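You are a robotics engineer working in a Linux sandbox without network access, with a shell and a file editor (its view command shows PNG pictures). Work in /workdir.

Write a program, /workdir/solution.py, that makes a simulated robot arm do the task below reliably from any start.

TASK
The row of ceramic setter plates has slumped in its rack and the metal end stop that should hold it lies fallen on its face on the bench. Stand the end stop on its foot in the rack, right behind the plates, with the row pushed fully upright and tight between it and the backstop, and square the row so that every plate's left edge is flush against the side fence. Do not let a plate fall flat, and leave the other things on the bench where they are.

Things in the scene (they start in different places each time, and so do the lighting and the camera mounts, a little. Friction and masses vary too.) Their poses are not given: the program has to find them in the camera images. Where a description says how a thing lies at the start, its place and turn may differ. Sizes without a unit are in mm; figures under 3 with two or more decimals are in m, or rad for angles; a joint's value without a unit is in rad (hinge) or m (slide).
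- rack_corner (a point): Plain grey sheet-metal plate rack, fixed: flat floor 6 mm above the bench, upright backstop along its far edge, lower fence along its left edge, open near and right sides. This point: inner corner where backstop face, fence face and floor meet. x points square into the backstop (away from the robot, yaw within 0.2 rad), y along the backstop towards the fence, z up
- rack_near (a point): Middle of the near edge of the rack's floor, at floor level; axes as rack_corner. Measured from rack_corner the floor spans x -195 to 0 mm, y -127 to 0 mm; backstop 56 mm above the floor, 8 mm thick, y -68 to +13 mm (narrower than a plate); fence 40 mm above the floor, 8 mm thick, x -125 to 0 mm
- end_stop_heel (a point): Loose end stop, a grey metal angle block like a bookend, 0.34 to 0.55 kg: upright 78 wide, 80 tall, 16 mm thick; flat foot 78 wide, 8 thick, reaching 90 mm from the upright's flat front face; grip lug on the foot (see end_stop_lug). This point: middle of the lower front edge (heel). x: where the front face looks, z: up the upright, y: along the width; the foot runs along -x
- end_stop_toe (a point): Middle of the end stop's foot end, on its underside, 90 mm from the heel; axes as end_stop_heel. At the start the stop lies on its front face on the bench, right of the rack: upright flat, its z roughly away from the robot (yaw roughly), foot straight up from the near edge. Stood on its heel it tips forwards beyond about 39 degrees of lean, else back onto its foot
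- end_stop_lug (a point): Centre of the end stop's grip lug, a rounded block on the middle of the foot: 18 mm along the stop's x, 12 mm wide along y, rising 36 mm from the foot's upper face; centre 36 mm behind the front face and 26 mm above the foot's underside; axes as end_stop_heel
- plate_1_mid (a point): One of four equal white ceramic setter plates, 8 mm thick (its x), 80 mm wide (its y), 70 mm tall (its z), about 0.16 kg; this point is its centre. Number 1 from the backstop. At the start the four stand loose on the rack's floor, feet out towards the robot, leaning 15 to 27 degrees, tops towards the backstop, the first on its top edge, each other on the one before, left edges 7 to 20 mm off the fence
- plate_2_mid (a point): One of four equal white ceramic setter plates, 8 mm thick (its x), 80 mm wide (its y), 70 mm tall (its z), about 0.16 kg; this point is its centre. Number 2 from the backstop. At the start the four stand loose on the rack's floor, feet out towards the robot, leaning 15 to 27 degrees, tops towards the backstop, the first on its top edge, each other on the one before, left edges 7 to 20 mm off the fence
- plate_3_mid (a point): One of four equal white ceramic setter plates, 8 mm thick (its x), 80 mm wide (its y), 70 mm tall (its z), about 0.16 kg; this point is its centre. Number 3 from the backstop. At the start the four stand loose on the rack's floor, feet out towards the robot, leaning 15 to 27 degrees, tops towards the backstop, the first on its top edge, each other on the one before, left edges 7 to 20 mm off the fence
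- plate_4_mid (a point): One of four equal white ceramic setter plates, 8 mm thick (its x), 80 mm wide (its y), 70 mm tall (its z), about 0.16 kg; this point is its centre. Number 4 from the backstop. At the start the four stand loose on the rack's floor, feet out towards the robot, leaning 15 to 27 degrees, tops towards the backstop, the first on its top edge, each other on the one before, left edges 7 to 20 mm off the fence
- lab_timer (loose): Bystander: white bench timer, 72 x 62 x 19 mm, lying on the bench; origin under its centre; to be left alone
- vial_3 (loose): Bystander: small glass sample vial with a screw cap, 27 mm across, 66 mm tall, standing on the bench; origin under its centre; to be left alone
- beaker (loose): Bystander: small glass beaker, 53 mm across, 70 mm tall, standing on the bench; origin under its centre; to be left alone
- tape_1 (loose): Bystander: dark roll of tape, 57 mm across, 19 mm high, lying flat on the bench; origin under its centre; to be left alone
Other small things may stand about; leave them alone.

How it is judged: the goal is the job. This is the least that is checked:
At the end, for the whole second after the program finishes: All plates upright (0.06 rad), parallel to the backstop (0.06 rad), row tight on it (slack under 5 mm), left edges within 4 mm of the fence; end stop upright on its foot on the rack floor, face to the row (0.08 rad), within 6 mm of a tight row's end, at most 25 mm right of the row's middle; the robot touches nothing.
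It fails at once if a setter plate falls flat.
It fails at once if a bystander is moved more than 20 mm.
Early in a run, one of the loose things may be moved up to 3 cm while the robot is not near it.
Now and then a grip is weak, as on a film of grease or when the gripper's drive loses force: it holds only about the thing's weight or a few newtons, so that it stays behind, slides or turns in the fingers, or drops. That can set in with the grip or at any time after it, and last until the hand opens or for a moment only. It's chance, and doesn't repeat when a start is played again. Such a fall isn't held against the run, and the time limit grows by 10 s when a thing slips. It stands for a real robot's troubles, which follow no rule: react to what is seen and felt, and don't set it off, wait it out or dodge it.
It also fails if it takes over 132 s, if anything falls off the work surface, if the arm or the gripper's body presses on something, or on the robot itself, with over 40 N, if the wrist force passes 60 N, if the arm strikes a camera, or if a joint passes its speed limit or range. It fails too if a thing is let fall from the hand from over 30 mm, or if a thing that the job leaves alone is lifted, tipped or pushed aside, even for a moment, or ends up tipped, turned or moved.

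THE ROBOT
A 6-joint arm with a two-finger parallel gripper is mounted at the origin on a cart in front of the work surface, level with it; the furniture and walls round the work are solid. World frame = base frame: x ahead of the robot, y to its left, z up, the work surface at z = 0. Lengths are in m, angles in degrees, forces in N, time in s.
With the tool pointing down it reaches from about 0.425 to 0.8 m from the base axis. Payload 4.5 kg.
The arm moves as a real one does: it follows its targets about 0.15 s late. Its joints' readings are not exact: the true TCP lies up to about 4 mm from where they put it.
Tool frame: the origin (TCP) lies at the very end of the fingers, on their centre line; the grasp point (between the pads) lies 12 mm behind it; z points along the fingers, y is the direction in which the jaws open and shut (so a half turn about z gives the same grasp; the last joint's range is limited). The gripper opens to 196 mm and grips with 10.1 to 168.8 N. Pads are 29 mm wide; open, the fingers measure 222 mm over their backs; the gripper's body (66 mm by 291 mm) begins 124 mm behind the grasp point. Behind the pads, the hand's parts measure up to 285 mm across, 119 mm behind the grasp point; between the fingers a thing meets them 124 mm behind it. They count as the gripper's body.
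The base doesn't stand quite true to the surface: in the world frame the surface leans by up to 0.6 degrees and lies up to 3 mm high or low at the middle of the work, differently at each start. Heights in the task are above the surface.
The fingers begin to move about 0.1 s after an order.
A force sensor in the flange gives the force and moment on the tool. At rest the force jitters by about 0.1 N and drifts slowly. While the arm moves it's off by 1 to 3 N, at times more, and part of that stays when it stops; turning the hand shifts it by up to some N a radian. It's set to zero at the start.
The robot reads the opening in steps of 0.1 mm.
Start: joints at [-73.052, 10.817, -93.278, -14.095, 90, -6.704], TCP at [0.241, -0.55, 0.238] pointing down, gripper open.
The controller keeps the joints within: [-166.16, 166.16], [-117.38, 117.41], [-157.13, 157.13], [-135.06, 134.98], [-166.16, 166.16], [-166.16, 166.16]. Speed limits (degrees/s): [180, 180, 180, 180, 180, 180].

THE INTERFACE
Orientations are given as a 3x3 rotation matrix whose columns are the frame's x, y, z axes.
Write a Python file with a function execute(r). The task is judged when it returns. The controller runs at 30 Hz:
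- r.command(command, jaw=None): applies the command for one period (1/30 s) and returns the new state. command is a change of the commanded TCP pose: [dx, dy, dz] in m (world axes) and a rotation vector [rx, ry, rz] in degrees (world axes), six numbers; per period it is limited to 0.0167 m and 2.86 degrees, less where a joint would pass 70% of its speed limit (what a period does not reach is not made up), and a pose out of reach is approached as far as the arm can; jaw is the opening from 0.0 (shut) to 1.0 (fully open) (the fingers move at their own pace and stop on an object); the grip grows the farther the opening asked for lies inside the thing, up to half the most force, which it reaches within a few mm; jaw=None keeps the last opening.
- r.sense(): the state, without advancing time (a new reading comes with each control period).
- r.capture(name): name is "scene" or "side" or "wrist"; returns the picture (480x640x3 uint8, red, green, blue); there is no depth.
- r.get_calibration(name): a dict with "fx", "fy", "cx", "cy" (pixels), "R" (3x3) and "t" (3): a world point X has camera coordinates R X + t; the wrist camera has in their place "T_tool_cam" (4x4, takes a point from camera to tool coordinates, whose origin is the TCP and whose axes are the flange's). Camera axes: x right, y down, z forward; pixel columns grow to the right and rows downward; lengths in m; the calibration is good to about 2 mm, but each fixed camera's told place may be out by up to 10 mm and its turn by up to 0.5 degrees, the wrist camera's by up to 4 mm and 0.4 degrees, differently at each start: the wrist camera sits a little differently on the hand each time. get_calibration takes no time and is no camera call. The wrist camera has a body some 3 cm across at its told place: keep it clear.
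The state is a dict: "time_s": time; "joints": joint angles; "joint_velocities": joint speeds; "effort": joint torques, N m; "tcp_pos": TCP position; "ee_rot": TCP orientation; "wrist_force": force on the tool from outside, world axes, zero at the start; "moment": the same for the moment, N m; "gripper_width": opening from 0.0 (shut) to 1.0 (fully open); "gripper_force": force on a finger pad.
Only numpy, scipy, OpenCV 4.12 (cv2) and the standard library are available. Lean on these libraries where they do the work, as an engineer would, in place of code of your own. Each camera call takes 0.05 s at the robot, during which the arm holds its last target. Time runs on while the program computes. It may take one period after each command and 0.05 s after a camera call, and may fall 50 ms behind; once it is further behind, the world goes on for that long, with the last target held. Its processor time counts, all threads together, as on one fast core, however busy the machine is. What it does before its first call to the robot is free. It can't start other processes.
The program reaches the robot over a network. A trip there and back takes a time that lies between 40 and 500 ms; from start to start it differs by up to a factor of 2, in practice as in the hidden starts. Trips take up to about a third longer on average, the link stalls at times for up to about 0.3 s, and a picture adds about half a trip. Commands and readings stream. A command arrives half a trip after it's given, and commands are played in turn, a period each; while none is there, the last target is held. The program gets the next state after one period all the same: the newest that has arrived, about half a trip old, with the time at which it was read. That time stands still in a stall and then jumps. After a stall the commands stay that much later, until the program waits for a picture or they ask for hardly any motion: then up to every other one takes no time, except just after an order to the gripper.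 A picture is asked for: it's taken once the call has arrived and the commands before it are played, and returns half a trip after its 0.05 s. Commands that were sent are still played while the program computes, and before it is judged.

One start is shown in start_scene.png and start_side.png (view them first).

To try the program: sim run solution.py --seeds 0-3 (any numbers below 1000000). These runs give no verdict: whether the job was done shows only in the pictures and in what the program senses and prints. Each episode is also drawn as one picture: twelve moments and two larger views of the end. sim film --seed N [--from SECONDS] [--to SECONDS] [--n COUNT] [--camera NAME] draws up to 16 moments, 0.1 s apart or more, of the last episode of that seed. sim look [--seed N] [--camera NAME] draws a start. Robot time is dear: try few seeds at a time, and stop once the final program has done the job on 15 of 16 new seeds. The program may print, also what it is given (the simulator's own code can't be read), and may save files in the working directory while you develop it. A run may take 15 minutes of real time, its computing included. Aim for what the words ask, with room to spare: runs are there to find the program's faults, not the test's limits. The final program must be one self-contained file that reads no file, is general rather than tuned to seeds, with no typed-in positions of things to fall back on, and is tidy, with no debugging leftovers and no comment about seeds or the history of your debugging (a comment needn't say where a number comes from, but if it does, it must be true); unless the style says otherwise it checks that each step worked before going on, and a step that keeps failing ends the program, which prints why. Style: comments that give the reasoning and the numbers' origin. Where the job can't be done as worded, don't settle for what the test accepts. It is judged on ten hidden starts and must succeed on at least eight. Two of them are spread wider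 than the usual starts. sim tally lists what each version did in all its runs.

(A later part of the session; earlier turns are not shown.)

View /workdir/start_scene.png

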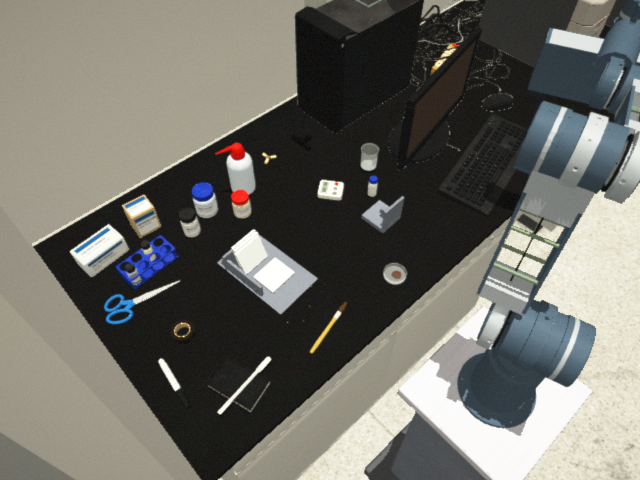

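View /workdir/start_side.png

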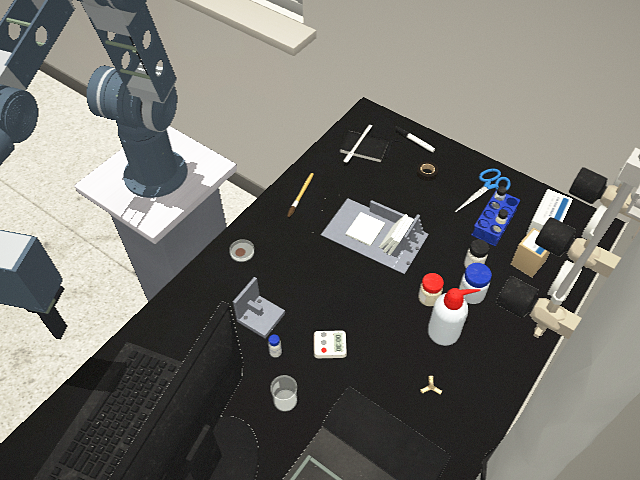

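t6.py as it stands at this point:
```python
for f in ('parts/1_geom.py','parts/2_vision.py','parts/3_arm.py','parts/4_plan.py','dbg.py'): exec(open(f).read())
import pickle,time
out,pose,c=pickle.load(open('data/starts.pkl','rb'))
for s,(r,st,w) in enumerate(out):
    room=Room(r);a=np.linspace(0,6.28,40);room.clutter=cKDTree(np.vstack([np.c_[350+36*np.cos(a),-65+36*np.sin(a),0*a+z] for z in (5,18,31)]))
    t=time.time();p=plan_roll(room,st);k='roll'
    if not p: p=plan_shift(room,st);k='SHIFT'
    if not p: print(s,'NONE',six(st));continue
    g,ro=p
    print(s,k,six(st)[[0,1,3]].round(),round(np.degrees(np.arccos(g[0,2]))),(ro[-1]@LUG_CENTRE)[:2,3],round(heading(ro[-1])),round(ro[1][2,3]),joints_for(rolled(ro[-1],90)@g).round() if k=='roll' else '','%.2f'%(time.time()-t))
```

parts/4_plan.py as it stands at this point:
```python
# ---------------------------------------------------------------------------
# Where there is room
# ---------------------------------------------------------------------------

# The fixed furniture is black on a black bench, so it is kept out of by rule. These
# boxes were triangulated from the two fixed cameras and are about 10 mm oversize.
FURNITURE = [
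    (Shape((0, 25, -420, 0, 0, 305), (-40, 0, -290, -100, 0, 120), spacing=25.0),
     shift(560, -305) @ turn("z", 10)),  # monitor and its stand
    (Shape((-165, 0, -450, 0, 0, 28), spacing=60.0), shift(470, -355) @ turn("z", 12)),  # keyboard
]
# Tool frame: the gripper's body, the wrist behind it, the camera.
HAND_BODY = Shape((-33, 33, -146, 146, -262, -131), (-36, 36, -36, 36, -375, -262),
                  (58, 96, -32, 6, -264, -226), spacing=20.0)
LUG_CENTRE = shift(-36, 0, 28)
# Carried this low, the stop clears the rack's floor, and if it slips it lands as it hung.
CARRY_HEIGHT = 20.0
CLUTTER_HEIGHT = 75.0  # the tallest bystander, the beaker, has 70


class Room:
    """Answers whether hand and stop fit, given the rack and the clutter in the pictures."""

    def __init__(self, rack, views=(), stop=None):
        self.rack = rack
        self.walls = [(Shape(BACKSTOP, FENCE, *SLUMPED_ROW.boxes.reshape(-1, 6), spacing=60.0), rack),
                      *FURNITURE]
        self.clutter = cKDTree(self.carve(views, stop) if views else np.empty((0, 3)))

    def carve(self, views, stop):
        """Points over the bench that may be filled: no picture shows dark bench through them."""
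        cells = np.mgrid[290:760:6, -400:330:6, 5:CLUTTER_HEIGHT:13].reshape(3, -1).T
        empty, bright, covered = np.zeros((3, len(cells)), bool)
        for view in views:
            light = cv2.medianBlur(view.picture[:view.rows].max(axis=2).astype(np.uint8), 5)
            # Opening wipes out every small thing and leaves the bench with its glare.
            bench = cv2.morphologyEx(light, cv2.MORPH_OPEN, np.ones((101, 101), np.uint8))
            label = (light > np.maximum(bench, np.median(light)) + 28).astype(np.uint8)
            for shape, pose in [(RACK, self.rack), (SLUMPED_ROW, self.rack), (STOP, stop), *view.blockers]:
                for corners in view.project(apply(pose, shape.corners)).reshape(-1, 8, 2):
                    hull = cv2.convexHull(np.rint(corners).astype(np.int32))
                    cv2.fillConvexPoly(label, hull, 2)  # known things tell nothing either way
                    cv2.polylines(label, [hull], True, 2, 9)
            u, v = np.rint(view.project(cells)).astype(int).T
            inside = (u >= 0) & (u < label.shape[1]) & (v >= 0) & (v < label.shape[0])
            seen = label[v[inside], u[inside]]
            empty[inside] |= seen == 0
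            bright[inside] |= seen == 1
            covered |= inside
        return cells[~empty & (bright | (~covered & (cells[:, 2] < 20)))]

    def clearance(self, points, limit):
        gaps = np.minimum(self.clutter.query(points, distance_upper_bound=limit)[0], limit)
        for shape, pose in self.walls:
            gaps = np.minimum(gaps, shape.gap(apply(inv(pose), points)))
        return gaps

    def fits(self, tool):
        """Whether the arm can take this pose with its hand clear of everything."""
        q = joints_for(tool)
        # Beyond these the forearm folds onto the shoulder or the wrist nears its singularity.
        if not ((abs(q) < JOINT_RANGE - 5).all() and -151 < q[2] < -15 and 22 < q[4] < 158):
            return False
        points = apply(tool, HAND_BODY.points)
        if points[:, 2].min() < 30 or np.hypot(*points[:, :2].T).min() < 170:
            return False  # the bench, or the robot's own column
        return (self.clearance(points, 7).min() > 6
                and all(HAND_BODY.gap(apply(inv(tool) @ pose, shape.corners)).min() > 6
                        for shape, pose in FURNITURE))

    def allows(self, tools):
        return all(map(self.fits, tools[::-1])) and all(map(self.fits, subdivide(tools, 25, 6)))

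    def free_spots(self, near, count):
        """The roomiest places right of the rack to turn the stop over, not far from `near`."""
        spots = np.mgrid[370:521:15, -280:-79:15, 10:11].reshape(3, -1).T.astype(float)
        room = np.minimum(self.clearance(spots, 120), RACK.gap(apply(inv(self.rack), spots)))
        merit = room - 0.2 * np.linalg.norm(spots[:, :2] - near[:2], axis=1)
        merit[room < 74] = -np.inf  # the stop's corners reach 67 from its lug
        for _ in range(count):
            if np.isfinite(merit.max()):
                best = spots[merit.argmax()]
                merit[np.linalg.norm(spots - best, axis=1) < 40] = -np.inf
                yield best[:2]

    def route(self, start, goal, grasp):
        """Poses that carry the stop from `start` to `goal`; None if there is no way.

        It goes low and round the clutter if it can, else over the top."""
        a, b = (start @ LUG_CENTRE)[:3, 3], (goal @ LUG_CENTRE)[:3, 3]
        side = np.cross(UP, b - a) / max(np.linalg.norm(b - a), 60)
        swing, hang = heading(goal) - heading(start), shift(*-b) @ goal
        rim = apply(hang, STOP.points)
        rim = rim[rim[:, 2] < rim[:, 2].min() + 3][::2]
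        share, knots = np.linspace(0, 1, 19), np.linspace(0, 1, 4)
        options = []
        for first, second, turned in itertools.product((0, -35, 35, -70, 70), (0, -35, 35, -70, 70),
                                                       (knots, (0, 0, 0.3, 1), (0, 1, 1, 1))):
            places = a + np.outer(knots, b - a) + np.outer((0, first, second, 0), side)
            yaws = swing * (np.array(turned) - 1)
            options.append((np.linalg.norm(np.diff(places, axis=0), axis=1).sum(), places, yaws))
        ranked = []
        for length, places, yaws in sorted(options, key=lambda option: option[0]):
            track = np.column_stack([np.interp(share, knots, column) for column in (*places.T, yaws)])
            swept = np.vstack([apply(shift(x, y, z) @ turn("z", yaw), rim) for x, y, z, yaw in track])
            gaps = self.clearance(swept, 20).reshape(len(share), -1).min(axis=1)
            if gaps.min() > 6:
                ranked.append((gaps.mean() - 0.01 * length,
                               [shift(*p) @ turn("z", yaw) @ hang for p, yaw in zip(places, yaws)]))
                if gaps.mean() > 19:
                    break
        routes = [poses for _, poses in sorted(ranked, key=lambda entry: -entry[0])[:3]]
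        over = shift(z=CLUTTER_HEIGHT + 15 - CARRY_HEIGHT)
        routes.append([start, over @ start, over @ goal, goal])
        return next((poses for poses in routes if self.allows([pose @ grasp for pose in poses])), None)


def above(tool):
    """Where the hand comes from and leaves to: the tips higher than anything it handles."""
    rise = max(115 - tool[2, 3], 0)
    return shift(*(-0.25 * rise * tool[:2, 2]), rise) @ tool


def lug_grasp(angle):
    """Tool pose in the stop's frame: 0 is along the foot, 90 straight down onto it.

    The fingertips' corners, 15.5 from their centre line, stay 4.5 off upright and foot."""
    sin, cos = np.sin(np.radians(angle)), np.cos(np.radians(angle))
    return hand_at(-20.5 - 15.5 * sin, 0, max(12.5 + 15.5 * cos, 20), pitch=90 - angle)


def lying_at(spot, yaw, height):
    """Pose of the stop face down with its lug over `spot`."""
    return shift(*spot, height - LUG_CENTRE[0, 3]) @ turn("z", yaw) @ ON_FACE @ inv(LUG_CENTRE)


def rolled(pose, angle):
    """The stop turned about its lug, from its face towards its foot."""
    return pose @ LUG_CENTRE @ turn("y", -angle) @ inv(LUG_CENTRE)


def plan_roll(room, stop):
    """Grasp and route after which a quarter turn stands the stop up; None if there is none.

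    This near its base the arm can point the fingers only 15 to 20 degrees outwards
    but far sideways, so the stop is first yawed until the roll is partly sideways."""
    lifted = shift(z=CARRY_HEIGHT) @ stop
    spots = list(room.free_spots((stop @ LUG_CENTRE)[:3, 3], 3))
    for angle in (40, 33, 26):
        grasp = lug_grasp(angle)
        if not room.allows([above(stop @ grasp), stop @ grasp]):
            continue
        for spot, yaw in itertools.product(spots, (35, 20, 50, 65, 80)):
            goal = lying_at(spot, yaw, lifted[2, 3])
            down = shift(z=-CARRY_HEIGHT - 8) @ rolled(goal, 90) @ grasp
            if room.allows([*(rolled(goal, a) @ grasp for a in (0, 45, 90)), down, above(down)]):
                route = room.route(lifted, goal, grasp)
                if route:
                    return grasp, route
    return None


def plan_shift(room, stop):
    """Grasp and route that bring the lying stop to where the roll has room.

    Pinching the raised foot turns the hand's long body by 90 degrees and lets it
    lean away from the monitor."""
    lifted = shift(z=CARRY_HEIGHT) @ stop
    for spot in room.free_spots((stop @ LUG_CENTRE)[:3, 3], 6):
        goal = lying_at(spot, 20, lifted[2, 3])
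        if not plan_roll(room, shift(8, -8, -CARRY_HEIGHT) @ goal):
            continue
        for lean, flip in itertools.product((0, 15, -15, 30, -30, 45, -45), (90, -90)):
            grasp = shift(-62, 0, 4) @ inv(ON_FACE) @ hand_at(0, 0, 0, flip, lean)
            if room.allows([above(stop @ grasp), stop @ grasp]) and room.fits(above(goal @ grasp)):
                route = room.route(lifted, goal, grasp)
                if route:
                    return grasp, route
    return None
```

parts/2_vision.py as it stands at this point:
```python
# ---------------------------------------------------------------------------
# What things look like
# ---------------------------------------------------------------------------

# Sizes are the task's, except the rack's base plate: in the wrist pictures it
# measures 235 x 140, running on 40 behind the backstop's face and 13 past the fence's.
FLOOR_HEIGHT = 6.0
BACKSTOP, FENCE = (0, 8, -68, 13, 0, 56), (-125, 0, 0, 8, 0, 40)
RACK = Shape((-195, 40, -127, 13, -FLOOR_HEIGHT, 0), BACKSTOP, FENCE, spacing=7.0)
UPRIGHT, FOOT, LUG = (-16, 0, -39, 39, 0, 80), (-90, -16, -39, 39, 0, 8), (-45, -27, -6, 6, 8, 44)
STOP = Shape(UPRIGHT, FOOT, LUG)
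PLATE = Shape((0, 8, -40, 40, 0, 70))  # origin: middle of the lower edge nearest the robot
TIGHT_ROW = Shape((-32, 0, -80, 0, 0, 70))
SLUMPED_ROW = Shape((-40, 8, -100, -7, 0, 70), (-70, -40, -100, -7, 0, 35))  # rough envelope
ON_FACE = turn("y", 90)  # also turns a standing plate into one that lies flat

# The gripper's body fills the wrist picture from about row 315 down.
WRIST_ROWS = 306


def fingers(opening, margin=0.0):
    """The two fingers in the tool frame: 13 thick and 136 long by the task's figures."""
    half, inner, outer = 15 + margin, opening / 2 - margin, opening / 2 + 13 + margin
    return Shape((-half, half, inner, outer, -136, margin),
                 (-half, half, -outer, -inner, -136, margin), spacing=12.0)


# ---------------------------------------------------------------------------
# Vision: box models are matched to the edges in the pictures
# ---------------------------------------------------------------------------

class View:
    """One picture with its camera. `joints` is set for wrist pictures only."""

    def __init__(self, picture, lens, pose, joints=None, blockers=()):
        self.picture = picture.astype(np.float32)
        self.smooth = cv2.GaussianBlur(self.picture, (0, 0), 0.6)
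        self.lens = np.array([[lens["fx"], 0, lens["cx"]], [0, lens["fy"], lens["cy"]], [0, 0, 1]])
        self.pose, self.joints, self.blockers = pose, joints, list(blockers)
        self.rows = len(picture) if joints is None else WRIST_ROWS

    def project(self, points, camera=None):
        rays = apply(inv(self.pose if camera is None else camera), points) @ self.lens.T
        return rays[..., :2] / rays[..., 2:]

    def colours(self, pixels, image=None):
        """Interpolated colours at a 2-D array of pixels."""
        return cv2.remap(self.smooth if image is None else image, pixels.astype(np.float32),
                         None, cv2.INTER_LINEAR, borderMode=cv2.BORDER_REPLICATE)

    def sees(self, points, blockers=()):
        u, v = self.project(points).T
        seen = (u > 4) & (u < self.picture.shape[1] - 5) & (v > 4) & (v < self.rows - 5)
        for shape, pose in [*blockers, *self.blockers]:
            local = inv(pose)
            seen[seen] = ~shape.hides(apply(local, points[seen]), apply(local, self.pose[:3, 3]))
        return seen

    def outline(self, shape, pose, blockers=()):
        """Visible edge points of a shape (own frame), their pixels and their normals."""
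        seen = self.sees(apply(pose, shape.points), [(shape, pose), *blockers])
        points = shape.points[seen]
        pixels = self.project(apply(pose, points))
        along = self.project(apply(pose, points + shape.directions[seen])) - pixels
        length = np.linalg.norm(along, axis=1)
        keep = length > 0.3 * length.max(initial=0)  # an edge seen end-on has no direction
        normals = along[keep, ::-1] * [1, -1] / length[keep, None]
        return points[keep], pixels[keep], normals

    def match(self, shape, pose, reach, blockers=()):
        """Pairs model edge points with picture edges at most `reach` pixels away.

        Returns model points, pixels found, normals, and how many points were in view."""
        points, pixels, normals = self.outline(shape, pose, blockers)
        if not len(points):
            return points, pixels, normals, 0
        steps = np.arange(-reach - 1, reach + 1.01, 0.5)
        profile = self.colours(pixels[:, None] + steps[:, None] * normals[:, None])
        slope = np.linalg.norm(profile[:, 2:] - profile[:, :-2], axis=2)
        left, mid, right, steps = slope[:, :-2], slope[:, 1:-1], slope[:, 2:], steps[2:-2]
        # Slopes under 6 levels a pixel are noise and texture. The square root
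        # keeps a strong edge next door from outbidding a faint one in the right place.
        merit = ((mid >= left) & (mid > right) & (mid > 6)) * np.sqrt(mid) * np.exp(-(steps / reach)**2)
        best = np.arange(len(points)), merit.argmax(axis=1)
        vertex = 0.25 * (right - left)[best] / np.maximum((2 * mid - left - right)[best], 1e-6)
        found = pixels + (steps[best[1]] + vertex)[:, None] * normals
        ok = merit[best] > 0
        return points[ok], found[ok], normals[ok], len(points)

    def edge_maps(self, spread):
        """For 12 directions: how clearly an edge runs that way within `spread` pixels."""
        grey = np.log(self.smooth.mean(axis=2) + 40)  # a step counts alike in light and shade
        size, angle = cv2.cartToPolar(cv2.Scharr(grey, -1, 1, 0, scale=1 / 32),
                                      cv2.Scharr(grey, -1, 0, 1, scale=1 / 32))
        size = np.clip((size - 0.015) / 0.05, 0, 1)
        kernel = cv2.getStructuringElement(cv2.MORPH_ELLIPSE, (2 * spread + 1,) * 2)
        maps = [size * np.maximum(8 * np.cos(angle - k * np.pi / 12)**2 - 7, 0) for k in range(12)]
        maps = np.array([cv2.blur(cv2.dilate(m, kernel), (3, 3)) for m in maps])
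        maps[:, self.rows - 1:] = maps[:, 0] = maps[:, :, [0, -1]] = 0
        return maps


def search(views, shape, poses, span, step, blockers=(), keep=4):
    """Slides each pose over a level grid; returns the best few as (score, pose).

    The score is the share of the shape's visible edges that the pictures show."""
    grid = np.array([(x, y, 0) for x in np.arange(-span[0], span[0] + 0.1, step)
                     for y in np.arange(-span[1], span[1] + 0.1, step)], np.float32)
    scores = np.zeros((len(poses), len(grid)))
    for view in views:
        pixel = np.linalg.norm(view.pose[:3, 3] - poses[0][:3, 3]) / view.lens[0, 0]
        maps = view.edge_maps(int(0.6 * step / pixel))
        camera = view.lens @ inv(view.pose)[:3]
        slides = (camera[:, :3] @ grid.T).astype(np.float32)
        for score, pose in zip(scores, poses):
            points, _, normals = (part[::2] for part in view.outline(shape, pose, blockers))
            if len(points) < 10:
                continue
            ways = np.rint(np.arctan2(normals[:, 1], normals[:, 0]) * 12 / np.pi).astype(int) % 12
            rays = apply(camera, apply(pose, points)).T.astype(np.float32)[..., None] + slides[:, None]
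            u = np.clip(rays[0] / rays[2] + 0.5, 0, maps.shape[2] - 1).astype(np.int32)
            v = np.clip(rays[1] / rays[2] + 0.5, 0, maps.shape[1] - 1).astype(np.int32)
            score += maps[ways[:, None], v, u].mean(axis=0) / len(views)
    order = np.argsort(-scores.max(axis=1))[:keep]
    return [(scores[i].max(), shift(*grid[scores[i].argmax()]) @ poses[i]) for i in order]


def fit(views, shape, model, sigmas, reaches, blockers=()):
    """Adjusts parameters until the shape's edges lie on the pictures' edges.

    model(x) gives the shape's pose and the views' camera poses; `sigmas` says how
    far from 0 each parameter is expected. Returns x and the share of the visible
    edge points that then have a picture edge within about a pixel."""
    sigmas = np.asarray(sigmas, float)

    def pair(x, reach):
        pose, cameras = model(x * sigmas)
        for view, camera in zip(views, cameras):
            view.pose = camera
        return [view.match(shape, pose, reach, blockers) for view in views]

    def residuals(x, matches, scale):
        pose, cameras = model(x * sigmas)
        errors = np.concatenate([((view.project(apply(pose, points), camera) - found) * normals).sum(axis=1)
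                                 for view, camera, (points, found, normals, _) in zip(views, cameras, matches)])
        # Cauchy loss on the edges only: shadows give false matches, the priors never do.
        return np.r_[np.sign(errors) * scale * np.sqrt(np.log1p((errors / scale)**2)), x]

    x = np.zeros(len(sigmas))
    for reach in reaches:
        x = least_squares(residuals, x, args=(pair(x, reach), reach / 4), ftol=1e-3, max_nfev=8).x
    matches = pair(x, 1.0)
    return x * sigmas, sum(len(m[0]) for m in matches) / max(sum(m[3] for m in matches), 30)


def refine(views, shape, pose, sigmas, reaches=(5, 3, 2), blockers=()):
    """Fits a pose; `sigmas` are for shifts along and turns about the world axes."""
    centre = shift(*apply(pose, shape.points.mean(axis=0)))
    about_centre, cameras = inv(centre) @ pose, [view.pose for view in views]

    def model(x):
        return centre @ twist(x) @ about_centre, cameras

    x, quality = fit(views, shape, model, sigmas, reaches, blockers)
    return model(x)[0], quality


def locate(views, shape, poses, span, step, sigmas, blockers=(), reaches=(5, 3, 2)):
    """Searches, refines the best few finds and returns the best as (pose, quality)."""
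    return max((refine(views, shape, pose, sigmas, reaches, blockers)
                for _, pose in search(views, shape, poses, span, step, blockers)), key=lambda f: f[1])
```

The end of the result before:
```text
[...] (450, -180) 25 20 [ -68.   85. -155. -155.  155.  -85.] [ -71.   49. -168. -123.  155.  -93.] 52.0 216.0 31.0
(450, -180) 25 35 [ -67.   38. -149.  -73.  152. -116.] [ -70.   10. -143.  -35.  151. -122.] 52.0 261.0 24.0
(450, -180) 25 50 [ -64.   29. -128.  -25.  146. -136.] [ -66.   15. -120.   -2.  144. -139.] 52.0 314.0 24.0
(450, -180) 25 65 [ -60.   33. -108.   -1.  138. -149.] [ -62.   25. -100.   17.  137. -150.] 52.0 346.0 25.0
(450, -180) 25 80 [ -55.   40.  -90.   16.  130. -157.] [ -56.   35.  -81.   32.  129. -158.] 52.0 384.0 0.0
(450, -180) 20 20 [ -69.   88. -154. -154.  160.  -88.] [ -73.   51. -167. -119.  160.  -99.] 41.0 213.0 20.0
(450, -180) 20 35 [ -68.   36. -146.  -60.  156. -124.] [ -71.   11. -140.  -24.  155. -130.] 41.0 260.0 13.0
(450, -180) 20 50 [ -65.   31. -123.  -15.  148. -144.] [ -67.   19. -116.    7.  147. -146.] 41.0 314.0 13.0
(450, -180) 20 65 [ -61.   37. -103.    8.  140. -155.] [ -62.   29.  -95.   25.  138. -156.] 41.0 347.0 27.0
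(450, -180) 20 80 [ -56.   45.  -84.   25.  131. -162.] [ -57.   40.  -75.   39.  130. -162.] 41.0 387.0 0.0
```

```bash
cd /workdir; python3 - <<'E'
s=open('parts/4_plan.py').read()
i=s.index('def plan_roll');j=s.index('def plan_shift')
s=s[:i]+'''def lowest(shape, pose):
    return apply(pose, shape.corners)[:, 2].min()


def plan_roll(room, stop):
    """Grasp, route and roll angle that stand the lying stop up; None if there are none.

    This near its base the arm can point the fingers only 15 to 20 degrees outwards
    but 66 sideways, so the stop is first yawed until the roll is mostly sideways.
    Where the monitor leaves no room to grasp with the other 24 degrees of tilt, the
    roll ends on the heel, at least 15 degrees inside the stop's tipping limit of 39."""
    lifted = shift(z=CARRY_HEIGHT) @ stop
    spots = list(room.free_spots((stop @ LUG_CENTRE)[:3, 3], 5))
    for angle in (34, 29, 24, 20, 16, 12, 8, 4, 0):
        grasp, roll = lug_grasp(angle), min(angle + 66, 90)
        if not room.allows([above(stop @ grasp), stop @ grasp]):
            continue
        plans = []
        for spot, yaw in itertools.product(spots, (40, 52, 64)):
            goal = lying_at(spot, yaw, lifted[2, 3])
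            end = rolled(goal, roll)
            down = shift(z=stop[2, 3] - lowest(STOP, end)) @ end @ grasp
            if room.allows([goal @ grasp, end @ grasp, down, above(down)]):
                route = room.route(lifted, goal, grasp)
                if route and route[1][2, 3] < lifted[2, 3] + 10:
                    return grasp, route, roll
                plans += [(grasp, route, roll)] if route else []
                if len(plans) == 3:
                    break
        if plans:
            return plans[0]  # no low way was found
    return None


'''+s[j:]
s=s.replace('''    for spot in room.free_spots((stop @ LUG_CENTRE)[:3, 3], 6):
        goal = lying_at(spot, 20, lifted[2, 3])
        if not plan_roll(room, shift(8, -8, -CARRY_HEIGHT) @ goal):
            continue
''','''    for spot in room.free_spots((stop @ LUG_CENTRE)[:3, 3], 12):
        goal = lying_at(spot, np.clip(heading(stop), -10, 20), lifted[2, 3])
        if not room.fits(above(goal @ lug_grasp(16))):
            continue
''').replace('370:521:15','370:491:15')
open('parts/4_plan.py','w').write(s)
s=open('parts/2_vision.py').read()
s=s.replace('''def search(views, shape, poses, span, step, blockers=(), keep=4):
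    """Slides each pose over a level grid; returns the best few as (score, pose).

    The score is the share of the shape's visible edges that the pictures show."""
    grid = np.array([(x, y, 0) for x in np.arange(-span[0], span[0] + 0.1, step)
                     for y in np.arange(-span[1], span[1] + 0.1, step)], np.float32)
''','''def search(views, shape, poses, span, step, blockers):
    """Slides each pose up to `span` along x, y, z; returns the four best placings.

    The score is the share of the shape's visible edges that the pictures show."""
    grid = np.array(list(itertools.product(*(np.arange(-s, s + 0.1, step) for s in span))), np.float32)
''').replace('''    order = np.argsort(-scores.max(axis=1))[:keep]
    return [(scores[i].max(), shift(*grid[scores[i].argmax()]) @ poses[i]) for i in order]
''','''    return [shift(*grid[scores[i].argmax()]) @ poses[i] for i in np.argsort(-scores.max(axis=1))[:4]]
''').replace("for _, pose in search(","for pose in search(")
open('parts/2_vision.py','w').write(s)
s=open('t6.py').read()
s=s.replace("g,ro=p","g,ro=p[:2]").replace("rolled(ro[-1],90)","rolled(ro[-1],p[2])")
open('t6.py','w').write(s)
E
OMP_NUM_THREADS=1 python3 t6.py > t6.out; grep -v roll t6.out; head -12 t6.out; python3 -c "
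import re,collections
print(sorted(collections.Counter(int(re.search(r'\] (\d+) \[',l).group(1)) for l in open('t6.out') if 'roll' in l).items()))"
cat > parts/5_task.py <<'E'
# ---------------------------------------------------------------------------
# The job
# ---------------------------------------------------------------------------

LUG_OPENING = 34.0  # 11 to spare on each side of the lug
ROW_END = -32.0  # four plates of 8
STOP_LINE = -42.5  # puts the 78 wide stop 3.5 off the fence, nearly in the row's middle
LEANING = 21.0  # a plate set against the row; the third was seen to lean 18 to 20


class Job:
    def __init__(self, robot):
        self.robot, self.arm = robot, Arm(robot)
        self.lens = robot.get_calibration("wrist")
        self.mount = np.array(self.lens["T_tool_cam"], float)
        self.mount[:3, 3] *= 1000
        self.rack = self.stop = self.room = None
        self.flat_plate = self.row_foot = None
        self.grasp = None  # tool pose in the frame of the thing held

    def say(self, text):
        print(f"[{self.arm.state['time_s']:5.1f} s] {text}")

    # -- Looking -------------------------------------------------------------

    def scene_view(self):
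        lens = self.robot.get_calibration("scene")
        to_camera = shift(*1000 * np.array(lens["t"]))
        to_camera[:3, :3] = lens["R"]
        return View(self.robot.capture("scene"), lens, inv(to_camera))

    def look(self, tool=None):
        """A wrist picture, from `tool` or from where the hand is."""
        arm = self.arm
        if tool is not None:
            self.travel(tool)
        arm.wait(0.25)  # the picture queues behind the commands; this lets the arm catch up
        picture = self.robot.capture("wrist")
        arm.state = self.robot.sense()
        arm.settle()
        hand = arm.sensed()
        if distance(hand, arm.pose)[0] > 3:
            arm.pose = hand  # the controller dropped part of a move
        return View(picture, self.lens, hand @ self.mount, arm.state["joints"],
                    [(fingers(arm.width(), margin=3), hand)])

    def survey(self):
        """Finds rack, plates and stop, and calibrates the wrist camera on the rack."""
        scene = [self.scene_view()]
        # Both searches cover the bench within the arm's reach, the stop's right of the rack.
        rough, quality = locate(scene, RACK, [shift(650, 150, FLOOR_HEIGHT) @ turn("z", yaw)
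                                              for yaw in range(-21, 22, 3)],
                                (140, 240, 0), 5, [10, 10, 2, 0.3, 0.3, 3], reaches=(3, 2))
        if quality < 0.5:
            raise Failure("the rack is not in the scene picture")
        self.rack, self.room = rough, Room(rough)
        self.stop = self.spot_stop(scene)

        # Turning the hand between pictures tells an error of the mount from one of the rack.
        views = [self.look(rough @ tool) for tool in (hand_at(-165, -55, 130, 0, 10),
                                                      hand_at(-80, -120, 115, 70, 10),
                                                      hand_at(-120, -55, 115, 0, -8))]
        told = self.mount

        def model(x):
            return rough @ twist(x[:6]), [forward(view.joints) @ told @ twist(x[6:]) for view in views]

        sigmas = [20, 20, 3, 0.4, 0.4, 2] + [2.5] * 3 + [0.25] * 3  # from the stated tolerances
        x, quality = fit(views, RACK, model, sigmas, (22, 12, 7, 4, 2, 2), [(SLUMPED_ROW, rough)])
        if quality < 0.6:
            raise Failure("the rack does not match the wrist pictures")
        self.rack, self.mount = model(x)[0], told @ twist(x[6:])
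        self.room = Room(self.rack)
        self.find_plates(views[1:])

    def spot_stop(self, scene):
        poses = [shift(450, -200) @ turn("z", yaw) @ ON_FACE for yaw in range(-78, 79, 6)]
        return locate(scene, STOP, poses, (170, 180, 0), 4, [10, 10, 2, 0.3, 0.3, 5], reaches=(3, 2))[0]

    def find_plates(self, views):
        """Notes where the row's foot ends and whether a plate lies flat before it."""
        rack, blockers = self.rack, [(RACK, self.rack)]
        flat = [rack @ shift(-155, -62, 8) @ turn("z", yaw) @ ON_FACE for yaw in range(-16, 17, 4)]
        pose, quality = locate(views, PLATE, flat, (39, 27, 0), 3, [5, 5, 0.3, 0.1, 0.1, 3], blockers)
        self.flat_plate = pose if quality > 0.7 else None
        leaning = [rack @ shift(-62, -55, 3) @ turn("y", lean) for lean in range(15, 33, 2)]
        pose, quality = locate(views, PLATE, leaning, (24, 16, 0), 2, [5, 5, 0.5, 0.1, 3, 1], blockers, (3, 2))
        self.row_foot = (inv(rack) @ pose)[0, 3] if quality > 0.6 else None

    def bench_height(self, place):
        return apply(self.rack, apply(inv(self.rack), [*place[:2], 0]) * [1, 1, 0])[2] - FLOOR_HEIGHT

    def over_rack(self, pose, margin=0.0):
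        """Share of the stop that is above the rack's floor, or within `margin` of that."""
        return np.mean(RACK.gap(apply(inv(self.rack) @ pose, STOP.points) * [1, 1, 0]) <= margin)

    def find_stop(self, views, span):
        """Looks for the stop at rest near where it was last known; True if it is found."""
        spot, yaw = (self.stop @ LUG_CENTRE)[:2, 3], heading(self.stop)
        share = self.over_rack(self.stop)
        height = self.bench_height(spot) + FLOOR_HEIGHT * (share > 0.5)
        slant = 3 if self.over_rack(self.stop, 10) > 0 and share < 0.9 else 0.4  # astride the floor's edge
        yaws = np.arange(-78, 79, 6) if span > 40 else yaw + np.arange(-18, 19, 6)
        lying = [lying_at(spot, a, height) for a in yaws]
        standing = [shift(z=-8) @ rolled(pose, 90) for pose in lying]
        pose, quality = locate(views, STOP, lying + standing, (span, span, 0), 4,
                               [10, 10, 1 + slant, slant, slant, 5], [(RACK, self.rack), (TIGHT_ROW, self.rack)])
        if quality > 0.6:
            self.stop = pose
        return quality > 0.6

    def overhead(self, place, height=225.0):
        """Hand pose with the camera over `place`; at full height the hand passes over the monitor."""
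        for z, yaw in itertools.product((height, 225.0), (0, -30)):
            tool = hand_at(*place[:2], z, yaw) @ shift(-60)
            if self.room.fits(tool):
                return tool
        raise Failure("the camera cannot be brought over the end stop")

    def map_bench(self):
        """Finds the stop afresh, and the clutter between it and the rack."""
        for _ in range(2):
            place = (self.stop @ LUG_CENTRE)[:3, 3]
            entry = apply(self.rack, [-190, -127, 0])
            between = 0.7 * entry + 0.3 * place - [20, 0, 0]
            views = [self.look(self.overhead(between)), self.look(self.overhead(place - [0, 30, 0]))]
            if self.find_stop(views, 80):
                self.room = Room(self.rack, views, self.stop)
                return
            self.travel(self.rack @ hand_at(-195, -127, 225, -30) @ shift(-150, 330))
            self.stop = self.spot_stop([self.scene_view()])
        raise Failure("the end stop cannot be found lying on its face or standing")

    def inspect_row(self):
        """From straight above: finds the stop, and returns each plate's gap to the fence."""
        view = self.look(self.rack @ hand_at(-100, -52, 115))
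        # Fitting the rack to this very picture cancels the arm's and the camera's errors.
        rack, _ = refine([view], RACK, self.rack, [1.5, 1.5, 0.3, 0.05, 0.05, 0.3], (3, 2),
                         [(SLUMPED_ROW, self.rack), (STOP, self.stop)])
        if not self.find_stop([view], 24):
            raise Slip("the end stop is not where it was left")
        self.stop = self.rack @ inv(rack) @ self.stop
        ys, gaps = np.arange(-115, 6, 0.25), []
        for middle in (-4, -12, -20, -28):
            tops = np.stack(np.broadcast_arrays(middle + np.arange(-2, 3.0)[:, None], ys, 70.0), axis=-1)
            red = view.colours(view.project(apply(rack, tops)))[..., 0].mean(axis=0)
            # The warm white top begins with a step up and ends with a step down 80 mm on.
            rise = np.gradient(red)
            up, down = np.maximum(rise[:-320], 0), np.maximum(-rise[320:], 0)
            gaps.append(-80 - ys[np.argmax(np.sqrt(up) + np.sqrt(down))])
        return np.array(gaps)

    # -- Handling ------------------------------------------------------------

    def travel(self, goal):
        """Takes the empty hand to a pose above the work, over the monitor if need be."""
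        here = self.arm.pose
        raised = [shift(z=max(225 - pose[2, 3], 0)) @ pose for pose in (here, goal)]
        # A straight line between far poses would pass too near the base; joint space bows out.
        bowed = forward((joints_for(raised[0]) + joints_for(raised[1])) / 2)
        for way in ([goal], [bowed, goal], [raised[1], goal], [raised[0], goal],
                    [raised[0], bowed, raised[1], goal]):
            if all(map(self.room.fits, subdivide([here, *way], 25, 6)[2:])):
                return self.arm.follow(way)
        raise Failure("the hand has no clear way")

    def take(self, pose, grasp, width):
        arm = self.arm
        arm.opening = LUG_OPENING
        self.travel(above(pose @ grasp))
        arm.follow([pose @ grasp], 150)
        arm.wait(0.15)
        self.grasp = grasp
        arm.grip(width)

    def held(self):
        return self.arm.pose @ inv(self.grasp)

    def carry(self, poses, speed=150.0):
        self.arm.follow([pose @ self.grasp for pose in poses], speed, 55)

    def check_hold(self, shape):
        """Raises Slip unless a picture shows the thing in the hand as it was taken."""
        view = self.look()
        expected = self.arm.sensed() @ inv(self.grasp)
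        seen, quality = refine([view], shape, expected, [3, 3, 3, 2, 2, 2], (8, 4, 2), [(RACK, self.rack)])
        slid, turned = distance(seen @ self.grasp, expected @ self.grasp)
        if quality < 0.45 or slid > 5 or turned > 4:
            raise Slip("it has moved in the fingers")

    def set_down(self, surface):
        """Lowers the stop to 4 mm above the surface, which covers the camera's error, then by feel."""
        self.arm.move_by(-UP * max(lowest(STOP, self.held()) - surface - 4, 0), 80)
        if not self.arm.touch_down(9):
            raise Slip("the end stop met no surface")

    def let_go(self, back_off=2.0):
        """Opens, draws the fingers back from the upright and lifts them out."""
        arm = self.arm
        self.stop = self.held()
        arm.release(LUG_OPENING)
        arm.move_by(turn("z", heading(self.stop))[:3, 0] * -back_off, 25)
        arm.follow([above(arm.pose)], 200)

    def give_up_hold(self):
        """After a slip: puts the stop down where it is, if it is still held, and backs out."""
        arm = self.arm
        still_held, arm.held_width = arm.held_width, None
        if still_held:
            drop = lowest(STOP, self.held()) - self.bench_height(arm.pose[:3, 3])
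            arm.press(-UP, max(drop - 2, 1), force=2.5, lead=1.3)
        self.let_go(0)

    # -- The steps -----------------------------------------------------------

    def stand_stop(self):
        plan = plan_roll(self.room, self.stop)
        if plan is None:
            return self.shift_stop()
        grasp, route, roll = plan
        self.say(f"rolling the end stop {roll} degrees towards its foot")
        bench = lowest(STOP, self.stop)
        self.take(self.stop, grasp, 12)
        self.carry(route[:1], 80)
        self.check_hold(STOP)
        self.carry(route[1:])
        arc = [rolled(route[-1], angle) for angle in np.linspace(0, roll, 7)]
        self.carry(arc)
        try:
            self.check_hold(STOP)
        except Slip:
            self.carry(arc[::-1])  # it sags towards face down, so that is how to put it back
            raise
        self.set_down(bench)
        # Left on its heel, the stop tips back against the fingertips, 43 mm up the
        # upright, and follows them down onto its foot.
        self.let_go(2 + 50 * np.sin(np.radians(90 - roll)))
        self.stop = self.stop @ turn("y", roll - 90)

    def shift_stop(self):
        plan = plan_shift(self.room, self.stop)
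        if plan is None:
            raise Failure("the hand has no room to take the end stop")
        grasp, route = plan
        self.say("moving the end stop away from the monitor")
        bench = lowest(STOP, self.stop)
        self.take(self.stop, grasp, 8)
        self.carry(route[:1], 80)
        self.check_hold(STOP)
        self.carry(route[1:])
        self.check_hold(STOP)
        self.set_down(bench)
        self.let_go(0)

    def install_stop(self):
        """Takes the standing stop into the rack, unless it is there, and pushes the row tight."""
        arm, rack, grasp = self.arm, self.rack, lug_grasp(90)
        local = inv(rack) @ self.stop
        if self.behind_row():
            self.say("tightening the row")
            self.take(self.stop, grasp, 12)
            corner = 39 * abs(np.sin(np.radians(heading(local))))
            self.carry([shift(z=1.5) @ self.stop, rack @ shift(local[0, 3] - corner - 1, STOP_LINE, local[2, 3] + 1.5)], 20)
        else:
            # With no foot measured, keep behind where four plates at the greatest lean would end.
            foot = -85 if self.row_foot is None else self.row_foot
            entry = rack @ shift(foot - 24, -58, CARRY_HEIGHT - FLOOR_HEIGHT)
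            route = self.room.route(shift(z=CARRY_HEIGHT) @ self.stop, entry, grasp)
            if route is None:
                raise Failure("there is no way to carry the end stop into the rack")
            self.say("carrying the end stop into the rack")
            self.take(self.stop, grasp, 12)
            self.carry(route[:1], 80)
            # A stop that has sagged would strike the floor's edge: check just before it.
            route = subdivide(route, 10, 5)
            edge = next(i for i, pose in enumerate(route) if self.over_rack(pose, 15) > 0)
            self.carry(route[:edge + 1])
            self.check_hold(STOP)
            self.carry([*route[edge:], rack @ shift(foot - 8, STOP_LINE, CARRY_HEIGHT - FLOOR_HEIGHT)], 110)
            self.check_hold(STOP)
            self.set_down(self.bench_height(arm.pose[:3, 3]) + FLOOR_HEIGHT)
            arm.move_by(UP, 20)  # slides 1 mm clear of the floor, so only the row is felt

        # The face pushes the plates' feet in, which stands them up. Measured: 16 N/mm this way.
        way = ROW_END - (inv(rack) @ self.held())[0, 3]
        if not arm.press(rack[:3, 0], way + 9, force=14.0, lead=1.5, free=way - 3):
            raise Slip("the row gave no resistance")
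        arm.touch_down(2.5)
        self.let_go()

    def behind_row(self):
        local = inv(self.rack) @ self.stop
        return local[2, 2] > 0.98 and local[0, 3] > -110 and -80 < local[1, 3] < -30 and abs(heading(local)) < 15

    def square_row(self, gaps):
        """Pushes all four right edges at once with the flat back of the shut fingers."""
        self.say("squaring the row")
        arm, rack = self.arm, self.rack
        arm.opening = 0.0
        way = max(gaps.max(), 20) + 6  # the task puts plates up to 20 off the fence
        # The 31 wide finger overlaps the fourth plate by 5 and passes the stop by 3.
        start = rack @ hand_at(ROW_END + 18.5, -80 - way - 13, 16)
        self.travel(above(start))
        arm.follow([start], 120)
        # Measured: 6 N/mm sideways. Sliding 0.64 kg of plates takes about 5 N.
        arm.press(rack[:3, 1], way + 5, force=13.0, lead=2.5, free=way - 1)
        arm.move_by(-6 * rack[:3, 1], 40)
        arm.follow([above(arm.pose)], 200)

    def pinch_plate(self, grasp, width, spare, start):
        """Grips the flat plate by two edges, fingertips just off the floor, which is felt for."""
        arm, tool = self.arm, self.flat_plate @ grasp
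        arm.opening = width + 2 * spare
        self.travel(shift(z=110) @ tool)
        arm.follow([shift(z=25) @ tool], 150)
        arm.follow([shift(z=start) @ tool], 25)
        if not arm.touch_down(start + 5):
            raise Slip("the fingertips did not meet the rack's floor")
        arm.move_by(0.6 * UP, 20)
        self.grasp = grasp
        arm.grip(width)

    def slide_plate_out(self):
        """The fence leaves no room for a finger beside the flat plate: move it by its ends."""
        self.say("sliding the flat plate away from the fence")
        arm = self.arm
        self.pinch_plate(shift(8, 0, 35) @ inv(ON_FACE) @ hand_at(0, 0, 0, 90), 70, 4.5, 4)
        height = (inv(self.rack) @ self.held())[2, 3]
        goal = self.rack @ shift(-180, -65, height) @ ON_FACE
        self.carry([shift(z=2) @ self.held(), shift(z=2) @ goal, shift(z=0.4) @ goal], 50)
        arm.release(80)

    def lean_plate(self):
        """Takes the flat plate by its sides, swings its far edge up and leans it on the row."""
        self.say("leaning the flat plate on the row")
        arm, rack = self.arm, self.rack
        if self.row_foot is None:
            raise Failure("the foot of the leaning row cannot be seen")

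        def standing(x, lean, lift):
            # 22 off the fence, the left finger has room to open.
            return rack @ shift(x, -62, 8 * np.sin(np.radians(lean)) + lift) @ turn("y", lean)

        # The plate takes up 8.6 along the floor; 11.5 leaves 3 to the one before.
        end = self.row_foot - 11.5
        grasps = [shift(8, 0, 37) @ inv(ON_FACE) @ hand_at(0, 0, 0, 0, -tilt) @ shift(-15.5)
                  for tilt in (42, 45, 48, 51)]
        grasp = next((g for g in grasps if self.room.fits(self.flat_plate @ g)
                      and self.room.allows([standing(end - 25, LEANING, lift) @ g for lift in (0, 70)])), None)
        if grasp is None:
            raise Failure("the arm cannot turn the flat plate up")
        self.pinch_plate(grasp, 80, 5, 4)
        level = (inv(rack) @ self.held())[2, 3] - 8  # where the floor was felt
        near = (inv(rack) @ self.held())[0, 3]
        arc = [standing(x, lean, level + 6) for x, lean in np.linspace((near, 90), (end - 25, LEANING), 8)]
        self.carry(arc[:1], 40)
        self.carry(arc, 80)
        try:
            self.check_hold(PLATE)
        except Slip:
            self.carry([*arc[::-1], standing(near, 90, level + 2)], 80)
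            raise
        self.carry([standing(end, LEANING, level + 3)], 40)
        if not arm.touch_down(7):
            raise Slip("the plate did not meet the floor")
        arm.release(87)

    def restore_plate(self):
        arm = self.arm
        for _ in range(6):
            if self.flat_plate is None:
                return
            corners = apply(inv(self.rack) @ self.flat_plate, PLATE.corners)
            try:
                if corners[:, 1].max() > -20 or corners[:, 0].min() > -172:
                    self.slide_plate_out()
                else:
                    self.lean_plate()
            except Slip as slip:
                self.say(f"slip: {slip}")
                arm.release(arm.opening + 10)
            arm.move_by(UP * (115 - arm.pose[2, 3]), 150)
            self.find_plates([self.look(self.rack @ hand_at(-160, -60, 115, 0, 5))])
        raise Failure("the flat plate could not be stood up")

    def run(self):
        self.survey()
        self.restore_plate()
        self.map_bench()
        for _ in range(12):
            gaps = None
            try:
                if self.behind_row():
                    gaps = self.inspect_row()
            except Slip as slip:
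                self.say(slip)
                self.map_bench()
                continue
            local = inv(self.rack) @ self.stop
            slack, skew = ROW_END - local[0, 3], distance(local, np.eye(4))[1]
            placed = gaps is not None and abs(slack) < 2 and skew < 2 and local[1, 3] > STOP_LINE - 8
            if gaps is not None:
                self.say(f"slack {slack:.1f} mm, stop askew {skew:.1f} degrees, "
                         f"gaps to the fence {np.round(gaps, 1)} mm")
            if placed and gaps.max() < 2:  # half of what the task allows, like the limits above
                return
            try:
                if placed:
                    self.square_row(gaps)
                elif local[2, 2] > 0.7:
                    self.install_stop()
                else:
                    self.stand_stop()
                    if not self.find_stop([self.look(self.overhead((self.stop @ LUG_CENTRE)[:3, 3], 130))], 32):
                        self.map_bench()
            except Slip as slip:
                self.say(f"slip: {slip}")
                self.give_up_hold()
                if not self.behind_row():
                    self.map_bench()
        raise Failure("the row is still not tight and square after repeated tries")


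def execute(r):
    cv2.setNumThreads(1)
    job = Job(r)
    try:
        job.run()
        job.say("done: the row is upright, tight and against the fence")
    except Failure as failure:
        job.say(f"giving up: {failure}")
E
cat > devtail.py <<'E'


# ---- development instrumentation (not part of solution.py)
import pickle as _pk, traceback as _tb
np.set_printoptions(precision=2,suppress=True,linewidth=170)
_D=dict(views=[],fits=[],log=[]);_J=[]
def _six(p):
    return np.r_[p[:3,3],Rotation.from_matrix(p[:3,:3]).as_euler('ZXY',degrees=True)].round(1)
def _wrap(o,n,f):
    g=o[n] if isinstance(o,dict) else getattr(o,n)
    def h(*a,**k): return f(g,*a,**k)
    o.__setitem__(n,h) if isinstance(o,dict) else setattr(o,n,h)
def _t(): return '   %.1f'%_J[0].arm.state['time_s']
def _name(s): return {id(RACK):'RACK',id(STOP):'STOP',id(PLATE):'PLATE'}[id(s)]
def _v(g,s,pic,*a,**k): g(s,pic,*a,**k);s.n=len(_D['views']);_D['views'].append((pic,s))
_wrap(View,'__init__',_v)
_in=[0]
def _loc(g,views,shape,*a,**k):
    _in[0]=1;p,q=g(views,shape,*a,**k);_in[0]=0;_D['fits'].append(([v.n for v in views],_name(shape),p,q))
    R=_J[0].rack;print(_t(),'locate',[v.n for v in views],_name(shape),_six(p) if R is None or (shape is STOP and p[1,3]<-90) else ('rel',_six(inv(R)@p)),round(q,2));return p,q
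_wrap(globals(),'locate',_loc)
def _ref(g,views,shape,pose,*a,**k):
    p,q=g(views,shape,pose,*a,**k)
    if not _in[0]: _D['fits'].append(([v.n for v in views],_name(shape),p,q));print(_t(),'refine',[v.n for v in views],_name(shape),_six(inv(pose)@p),round(q,2),'grip',round(_J[0].arm.state['gripper_force']),round(_J[0].arm.width(),1),np.round(_J[0].arm.state['wrist_force'],1))
    return p,q
_wrap(globals(),'refine',_ref)
def _st(g,s,p):
    try: g(s,p)
    finally: _D['log'].append((s.pose,s.opening,s.state))
_wrap(Arm,'step',_st)
def _pr(g,s,d,travel,*a,**k):
    p=s.pose;n=len(_D['log']);t=_t();r=g(s,d,travel,*a,**k);_D.setdefault('press',[]).append((n,len(_D['log']),d))
    print(t,_t(),'press',np.round(d,1),r,'moved %.1f of %.1f'%((s.pose-p)[:3,3]@d,travel),'tcp',_six(inv(_J[0].rack)@s.pose)[:3]);return r
_wrap(Arm,'press',_pr)
def _ji(g,s,r): _J[:]=[s];g(s,r)
_wrap(Job,'__init__',_ji)
def _ro(g,s,*a):
    r=g(s,*a);_D.setdefault('routes',[]).append((r,np.array(s.clutter.data)))
    if r and r[1][2,3]>60: print('   high route')
    return r
_wrap(Room,'route',_ro)
_ex=execute
def execute(r):
    for v in _D.values():
        if isinstance(v,list): v.clear()
    try: _ex(r)
    except Exception: print(_tb.format_exc())
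    finally:
        j=_J[0];tag='%d_%d'%tuple(j.rack[:2,3]) if j.rack is not None else 'none'
        F=np.array([s['wrist_force'] for _,_,s in _D['log']])
        print('   press peaks',[round(float(np.linalg.norm(F[a:b+25]-F[a],axis=1).max())) for a,b,_ in _D.get('press',[])],'tag',tag)
        _pk.dump({**_D,'views':[(p,v.lens,v.pose,v.joints,[(b.boxes,T) for b,T in v.blockers]) for p,v in _D['views']],'rack':j.rack,'mount':j.mount},open('data/run_%s.pkl'%tag,'wb'))
E
cat > build.sh <<'E'
cd /workdir; cat parts/*.py > solution.py; cat solution.py devtail.py > dev.py; python3 -m py_compile dev.py
E
cat > show.py <<'E'
import sys,pickle
exec(open('solution.py').read());exec(open('dbg.py').read())
def load(tag):
    D=pickle.load(open(tag if '/' in tag else f'data/run_{tag}.pkl','rb'))
    D['V']=[View(p,dict(fx=K[0,0],fy=K[1,1],cx=K[0,2],cy=K[1,2]),T,q,[(Shape(*b.reshape(-1,6),spacing=99),P) for b,P in bl]) for p,K,T,q,bl in D['views']];return D
if __name__=='__main__':
    D=load(sys.argv[1]);ims=[]
    for n,v in enumerate(D['V']):
        if len(sys.argv)>2 and str(n) not in sys.argv[2:]: continue
        it=[(globals()[s],p) for vs,s,p,q in D['fits'] if n in vs] or [(RACK,D['rack'])]
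        im=draw(v,it,1.25,(320,280));cv2.putText(im,str(n),(5,20),0,.7,(0,255,255),2);ims.append(im)
    sheet(ims,4)
E
sh build.sh; time sim run dev.py --seeds 0
```

```text
2 SHIFT [ 439. -289.   -8.] 30 [ 460. -235.] -8 20  0.01
8 SHIFT [ 439. -272.  -29.] 45 [ 460. -235.] -10 20  0.02
9 SHIFT [ 445. -234.   29.] 0 [ 385. -220.] 20 20  0.01
21 SHIFT [ 533. -223.  -19.] 0 [ 460. -235.] -10 20  0.01
35 SHIFT [ 491. -247.  -27.] 15 [ 430. -235.] -10 20  0.03
58 SHIFT [ 462. -228.  -42.] 30 [ 460. -235.] -10 20  0.01
65 SHIFT [ 502. -295.  -18.] 30 [ 460. -235.] -10 90  0.05
67 SHIFT [ 480. -191.   12.] 0 [ 415. -220.] 12 20  0.01
0 roll [ 353. -229.  -11.] 20 [ 385. -235.] 40 90 [ -77.   21. -130.  -16.  145. -141.] 0.20
1 roll [ 512. -225.   49.] 34 [ 490. -160.] 40 21 [ -57.   32. -146.  -77.  145. -103.] 0.02
2 SHIFT [ 439. -289.   -8.] 30 [ 460. -235.] -8 20  0.01
3 roll [ 459. -267.    4.] 4 [ 415. -235.] 40 20 [ -73.   24. -131.  -24.  148. -136.] 0.02
4 roll [ 440. -146.  -38.] 12 [ 460. -175.] 52 90 [ -62.   25. -124.  -17.  147. -138.] 0.44
5 roll [ 421. -154.  -23.] 16 [ 490. -145.] 40 90 [ -59.   36. -146.  -72.  154. -111.] 0.33
6 roll [ 352. -283.    6.] 20 [ 385. -250.] 40 90 [ -77.   22. -127.  -14.  144. -142.] 0.20
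7 roll [ 402. -161.  -14.] 24 [ 370. -220.] 40 90 [ -78.   19. -132.  -14.  144. -143.] 0.17
8 SHIFT [ 439. -272.  -29.] 45 [ 460. -235.] -10 20  0.02
9 SHIFT [ 445. -234.   29.] 0 [ 385. -220.] 20 20  0.01
10 roll [ 399. -173.   12.] 34 [ 445. -190.] 40 20 [ -64.   23. -144.  -56.  143. -115.] 0.02
11 roll [ 510. -162.  -13.] 0 [ 430. -235.] 40 20 [ -71.   25. -131.  -28.  149. -133.] 0.08
[(0, 2), (4, 5), (8, 3), (12, 10), (16, 9), (20, 6), (24, 9), (34, 20)]
seed 0: ran (100.38 s, 2.12 s of it while the program computed)
  peaks (forces smoothed over 0.04 s; joint_speed as a share of its limit): {'wrist_N': 27.08, 'joint_speed': 0.49}
  printed:
       0.0 locate [0] RACK [654.9  95.4   5.4 -11.2   0.1   0. ] 0.92
       0.0 locate [0] STOP [ 345.3 -225.7   -0.6  -11.6   -0.    90.1] 0.87
       13.0 locate [2, 3] PLATE ('rel', array([-191.8,  -85. ,    7.7,   -0.6,    0. ,   90. ])) 0.43
       13.0 locate [2, 3] PLATE ('rel', array([-64. , -53.3,   3.5,   0.1,  -0.1,  27.3])) 0.98
       17.7 locate [4, 5] STOP [ 359.2 -247.     5.   -11.7   -0.    90.1] 0.87
    [ 17.7 s] rolling the end stop 86 degrees towards its foot
       23.8 refine [6] STOP [-0.8 -0.2  0.1  0.4  0.1  2.1] 0.96 grip 84 11.6 [-7.5 -2.  -2.1]
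       29.5 refine [7] STOP [ 1.3 -0.5  0.2  0.4 -0.2 -0.2] 0.9 grip 84 11.6 [ -6.7  -6.5 -10.3]
       30.1    37.9 press [-0. -0. -1.] True moved 6.7 of 9.0 tcp [-213.2 -325.2   18. ]
       43.9 locate [8] STOP [ 409.1 -162.3    5.7   51.8    0.     0.1] 1.0
    [ 43.9 s] carrying the end stop into the rack
       51.4 refine [9] STOP [ 1.3 -0.3 -2.2  0.3 -0.1 -0. ] 0.92 grip 84 11.6 [-9.7 -6.5 -4.2]
       55.4 refine [10] STOP [ 1.4  2.5 -1.4  0.6 -1.2  0. ] 0.67 grip 84 11.6 [-8.4 -2.3 -3.9]
       55.8    60.4 press [-0. -0. -1.] True moved 2.6 of 9.0 tcp [-108.   -42.5   21.6]
       60.8    70.1 press [ 1.  -0.2 -0. ] True moved 38.5 of 49.0 tcp [-69.5 -42.5  22.6]
       70.1    70.6 press [-0. -0. -1.] True moved 0.0 of 2.5 tcp [-69.5 -42.5  22.6]
       74.1 refine [11] RACK [-1.2 -0.8  0.1 -0.  -0.   0. ] 1.0 grip 0 34.0 [-7.5 -1.8 -0.1]
       74.1 locate [11] STOP ('rel', array([-31.9, -43.4,   0.5,   0.6,  -0. ,  -0.5])) 0.67
    [ 74.1 s] slack -1.3 mm, stop askew 0.8 degrees, gaps to the fence [ 8.   7.8 29.8 13.2] mm
    [ 74.1 s] squaring the row
       76.1    85.7 press [0.2 1.  0. ] True moved 35.6 of 40.8 tcp [-13.5 -93.2  16. ]
       90.0 refine [12] RACK [-1.3  0.8  0.1  0.  -0.   0. ] 0.9 grip 0 0.5 [-7.6 -2.3 -0.2]
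       90.0 locate [12] STOP ('rel', array([-32.6, -42.6,  -0.2,  -0.4,   0. ,  -0.4])) 0.59
    [ 90.0 s] the end stop is not where it was left
       95.3 locate [13, 14] STOP ('rel', array([-31.3, -44.5,  -0.4,  -0.4,  -0.3,  -0. ])) 0.82
       98.6 refine [15] RACK [-0.7 -0.2 -0.   0.   0.   0. ] 0.95 grip 0 0.5 [-7.3 -2.3  0.5]
       98.6 locate [15] STOP ('rel', array([-31.5, -39.8,   0.5,  -0.1,   0. ,  -0.5])) 0.65
    [ 98.6 s] slack -1.2 mm, stop askew 0.5 degrees, gaps to the fence [0.2 0.5 0.  0.2] mm
    [ 98.6 s] done: the row is upright, tight and against the fence
       press peaks [14, 10, 24, 18, 19] tag 664_94
seed 0 drawn, picture: /workdir/pics/film_5_0.png
1 run

real	1m26.994s
user	0m0.021s
sys	0m0.009s
```

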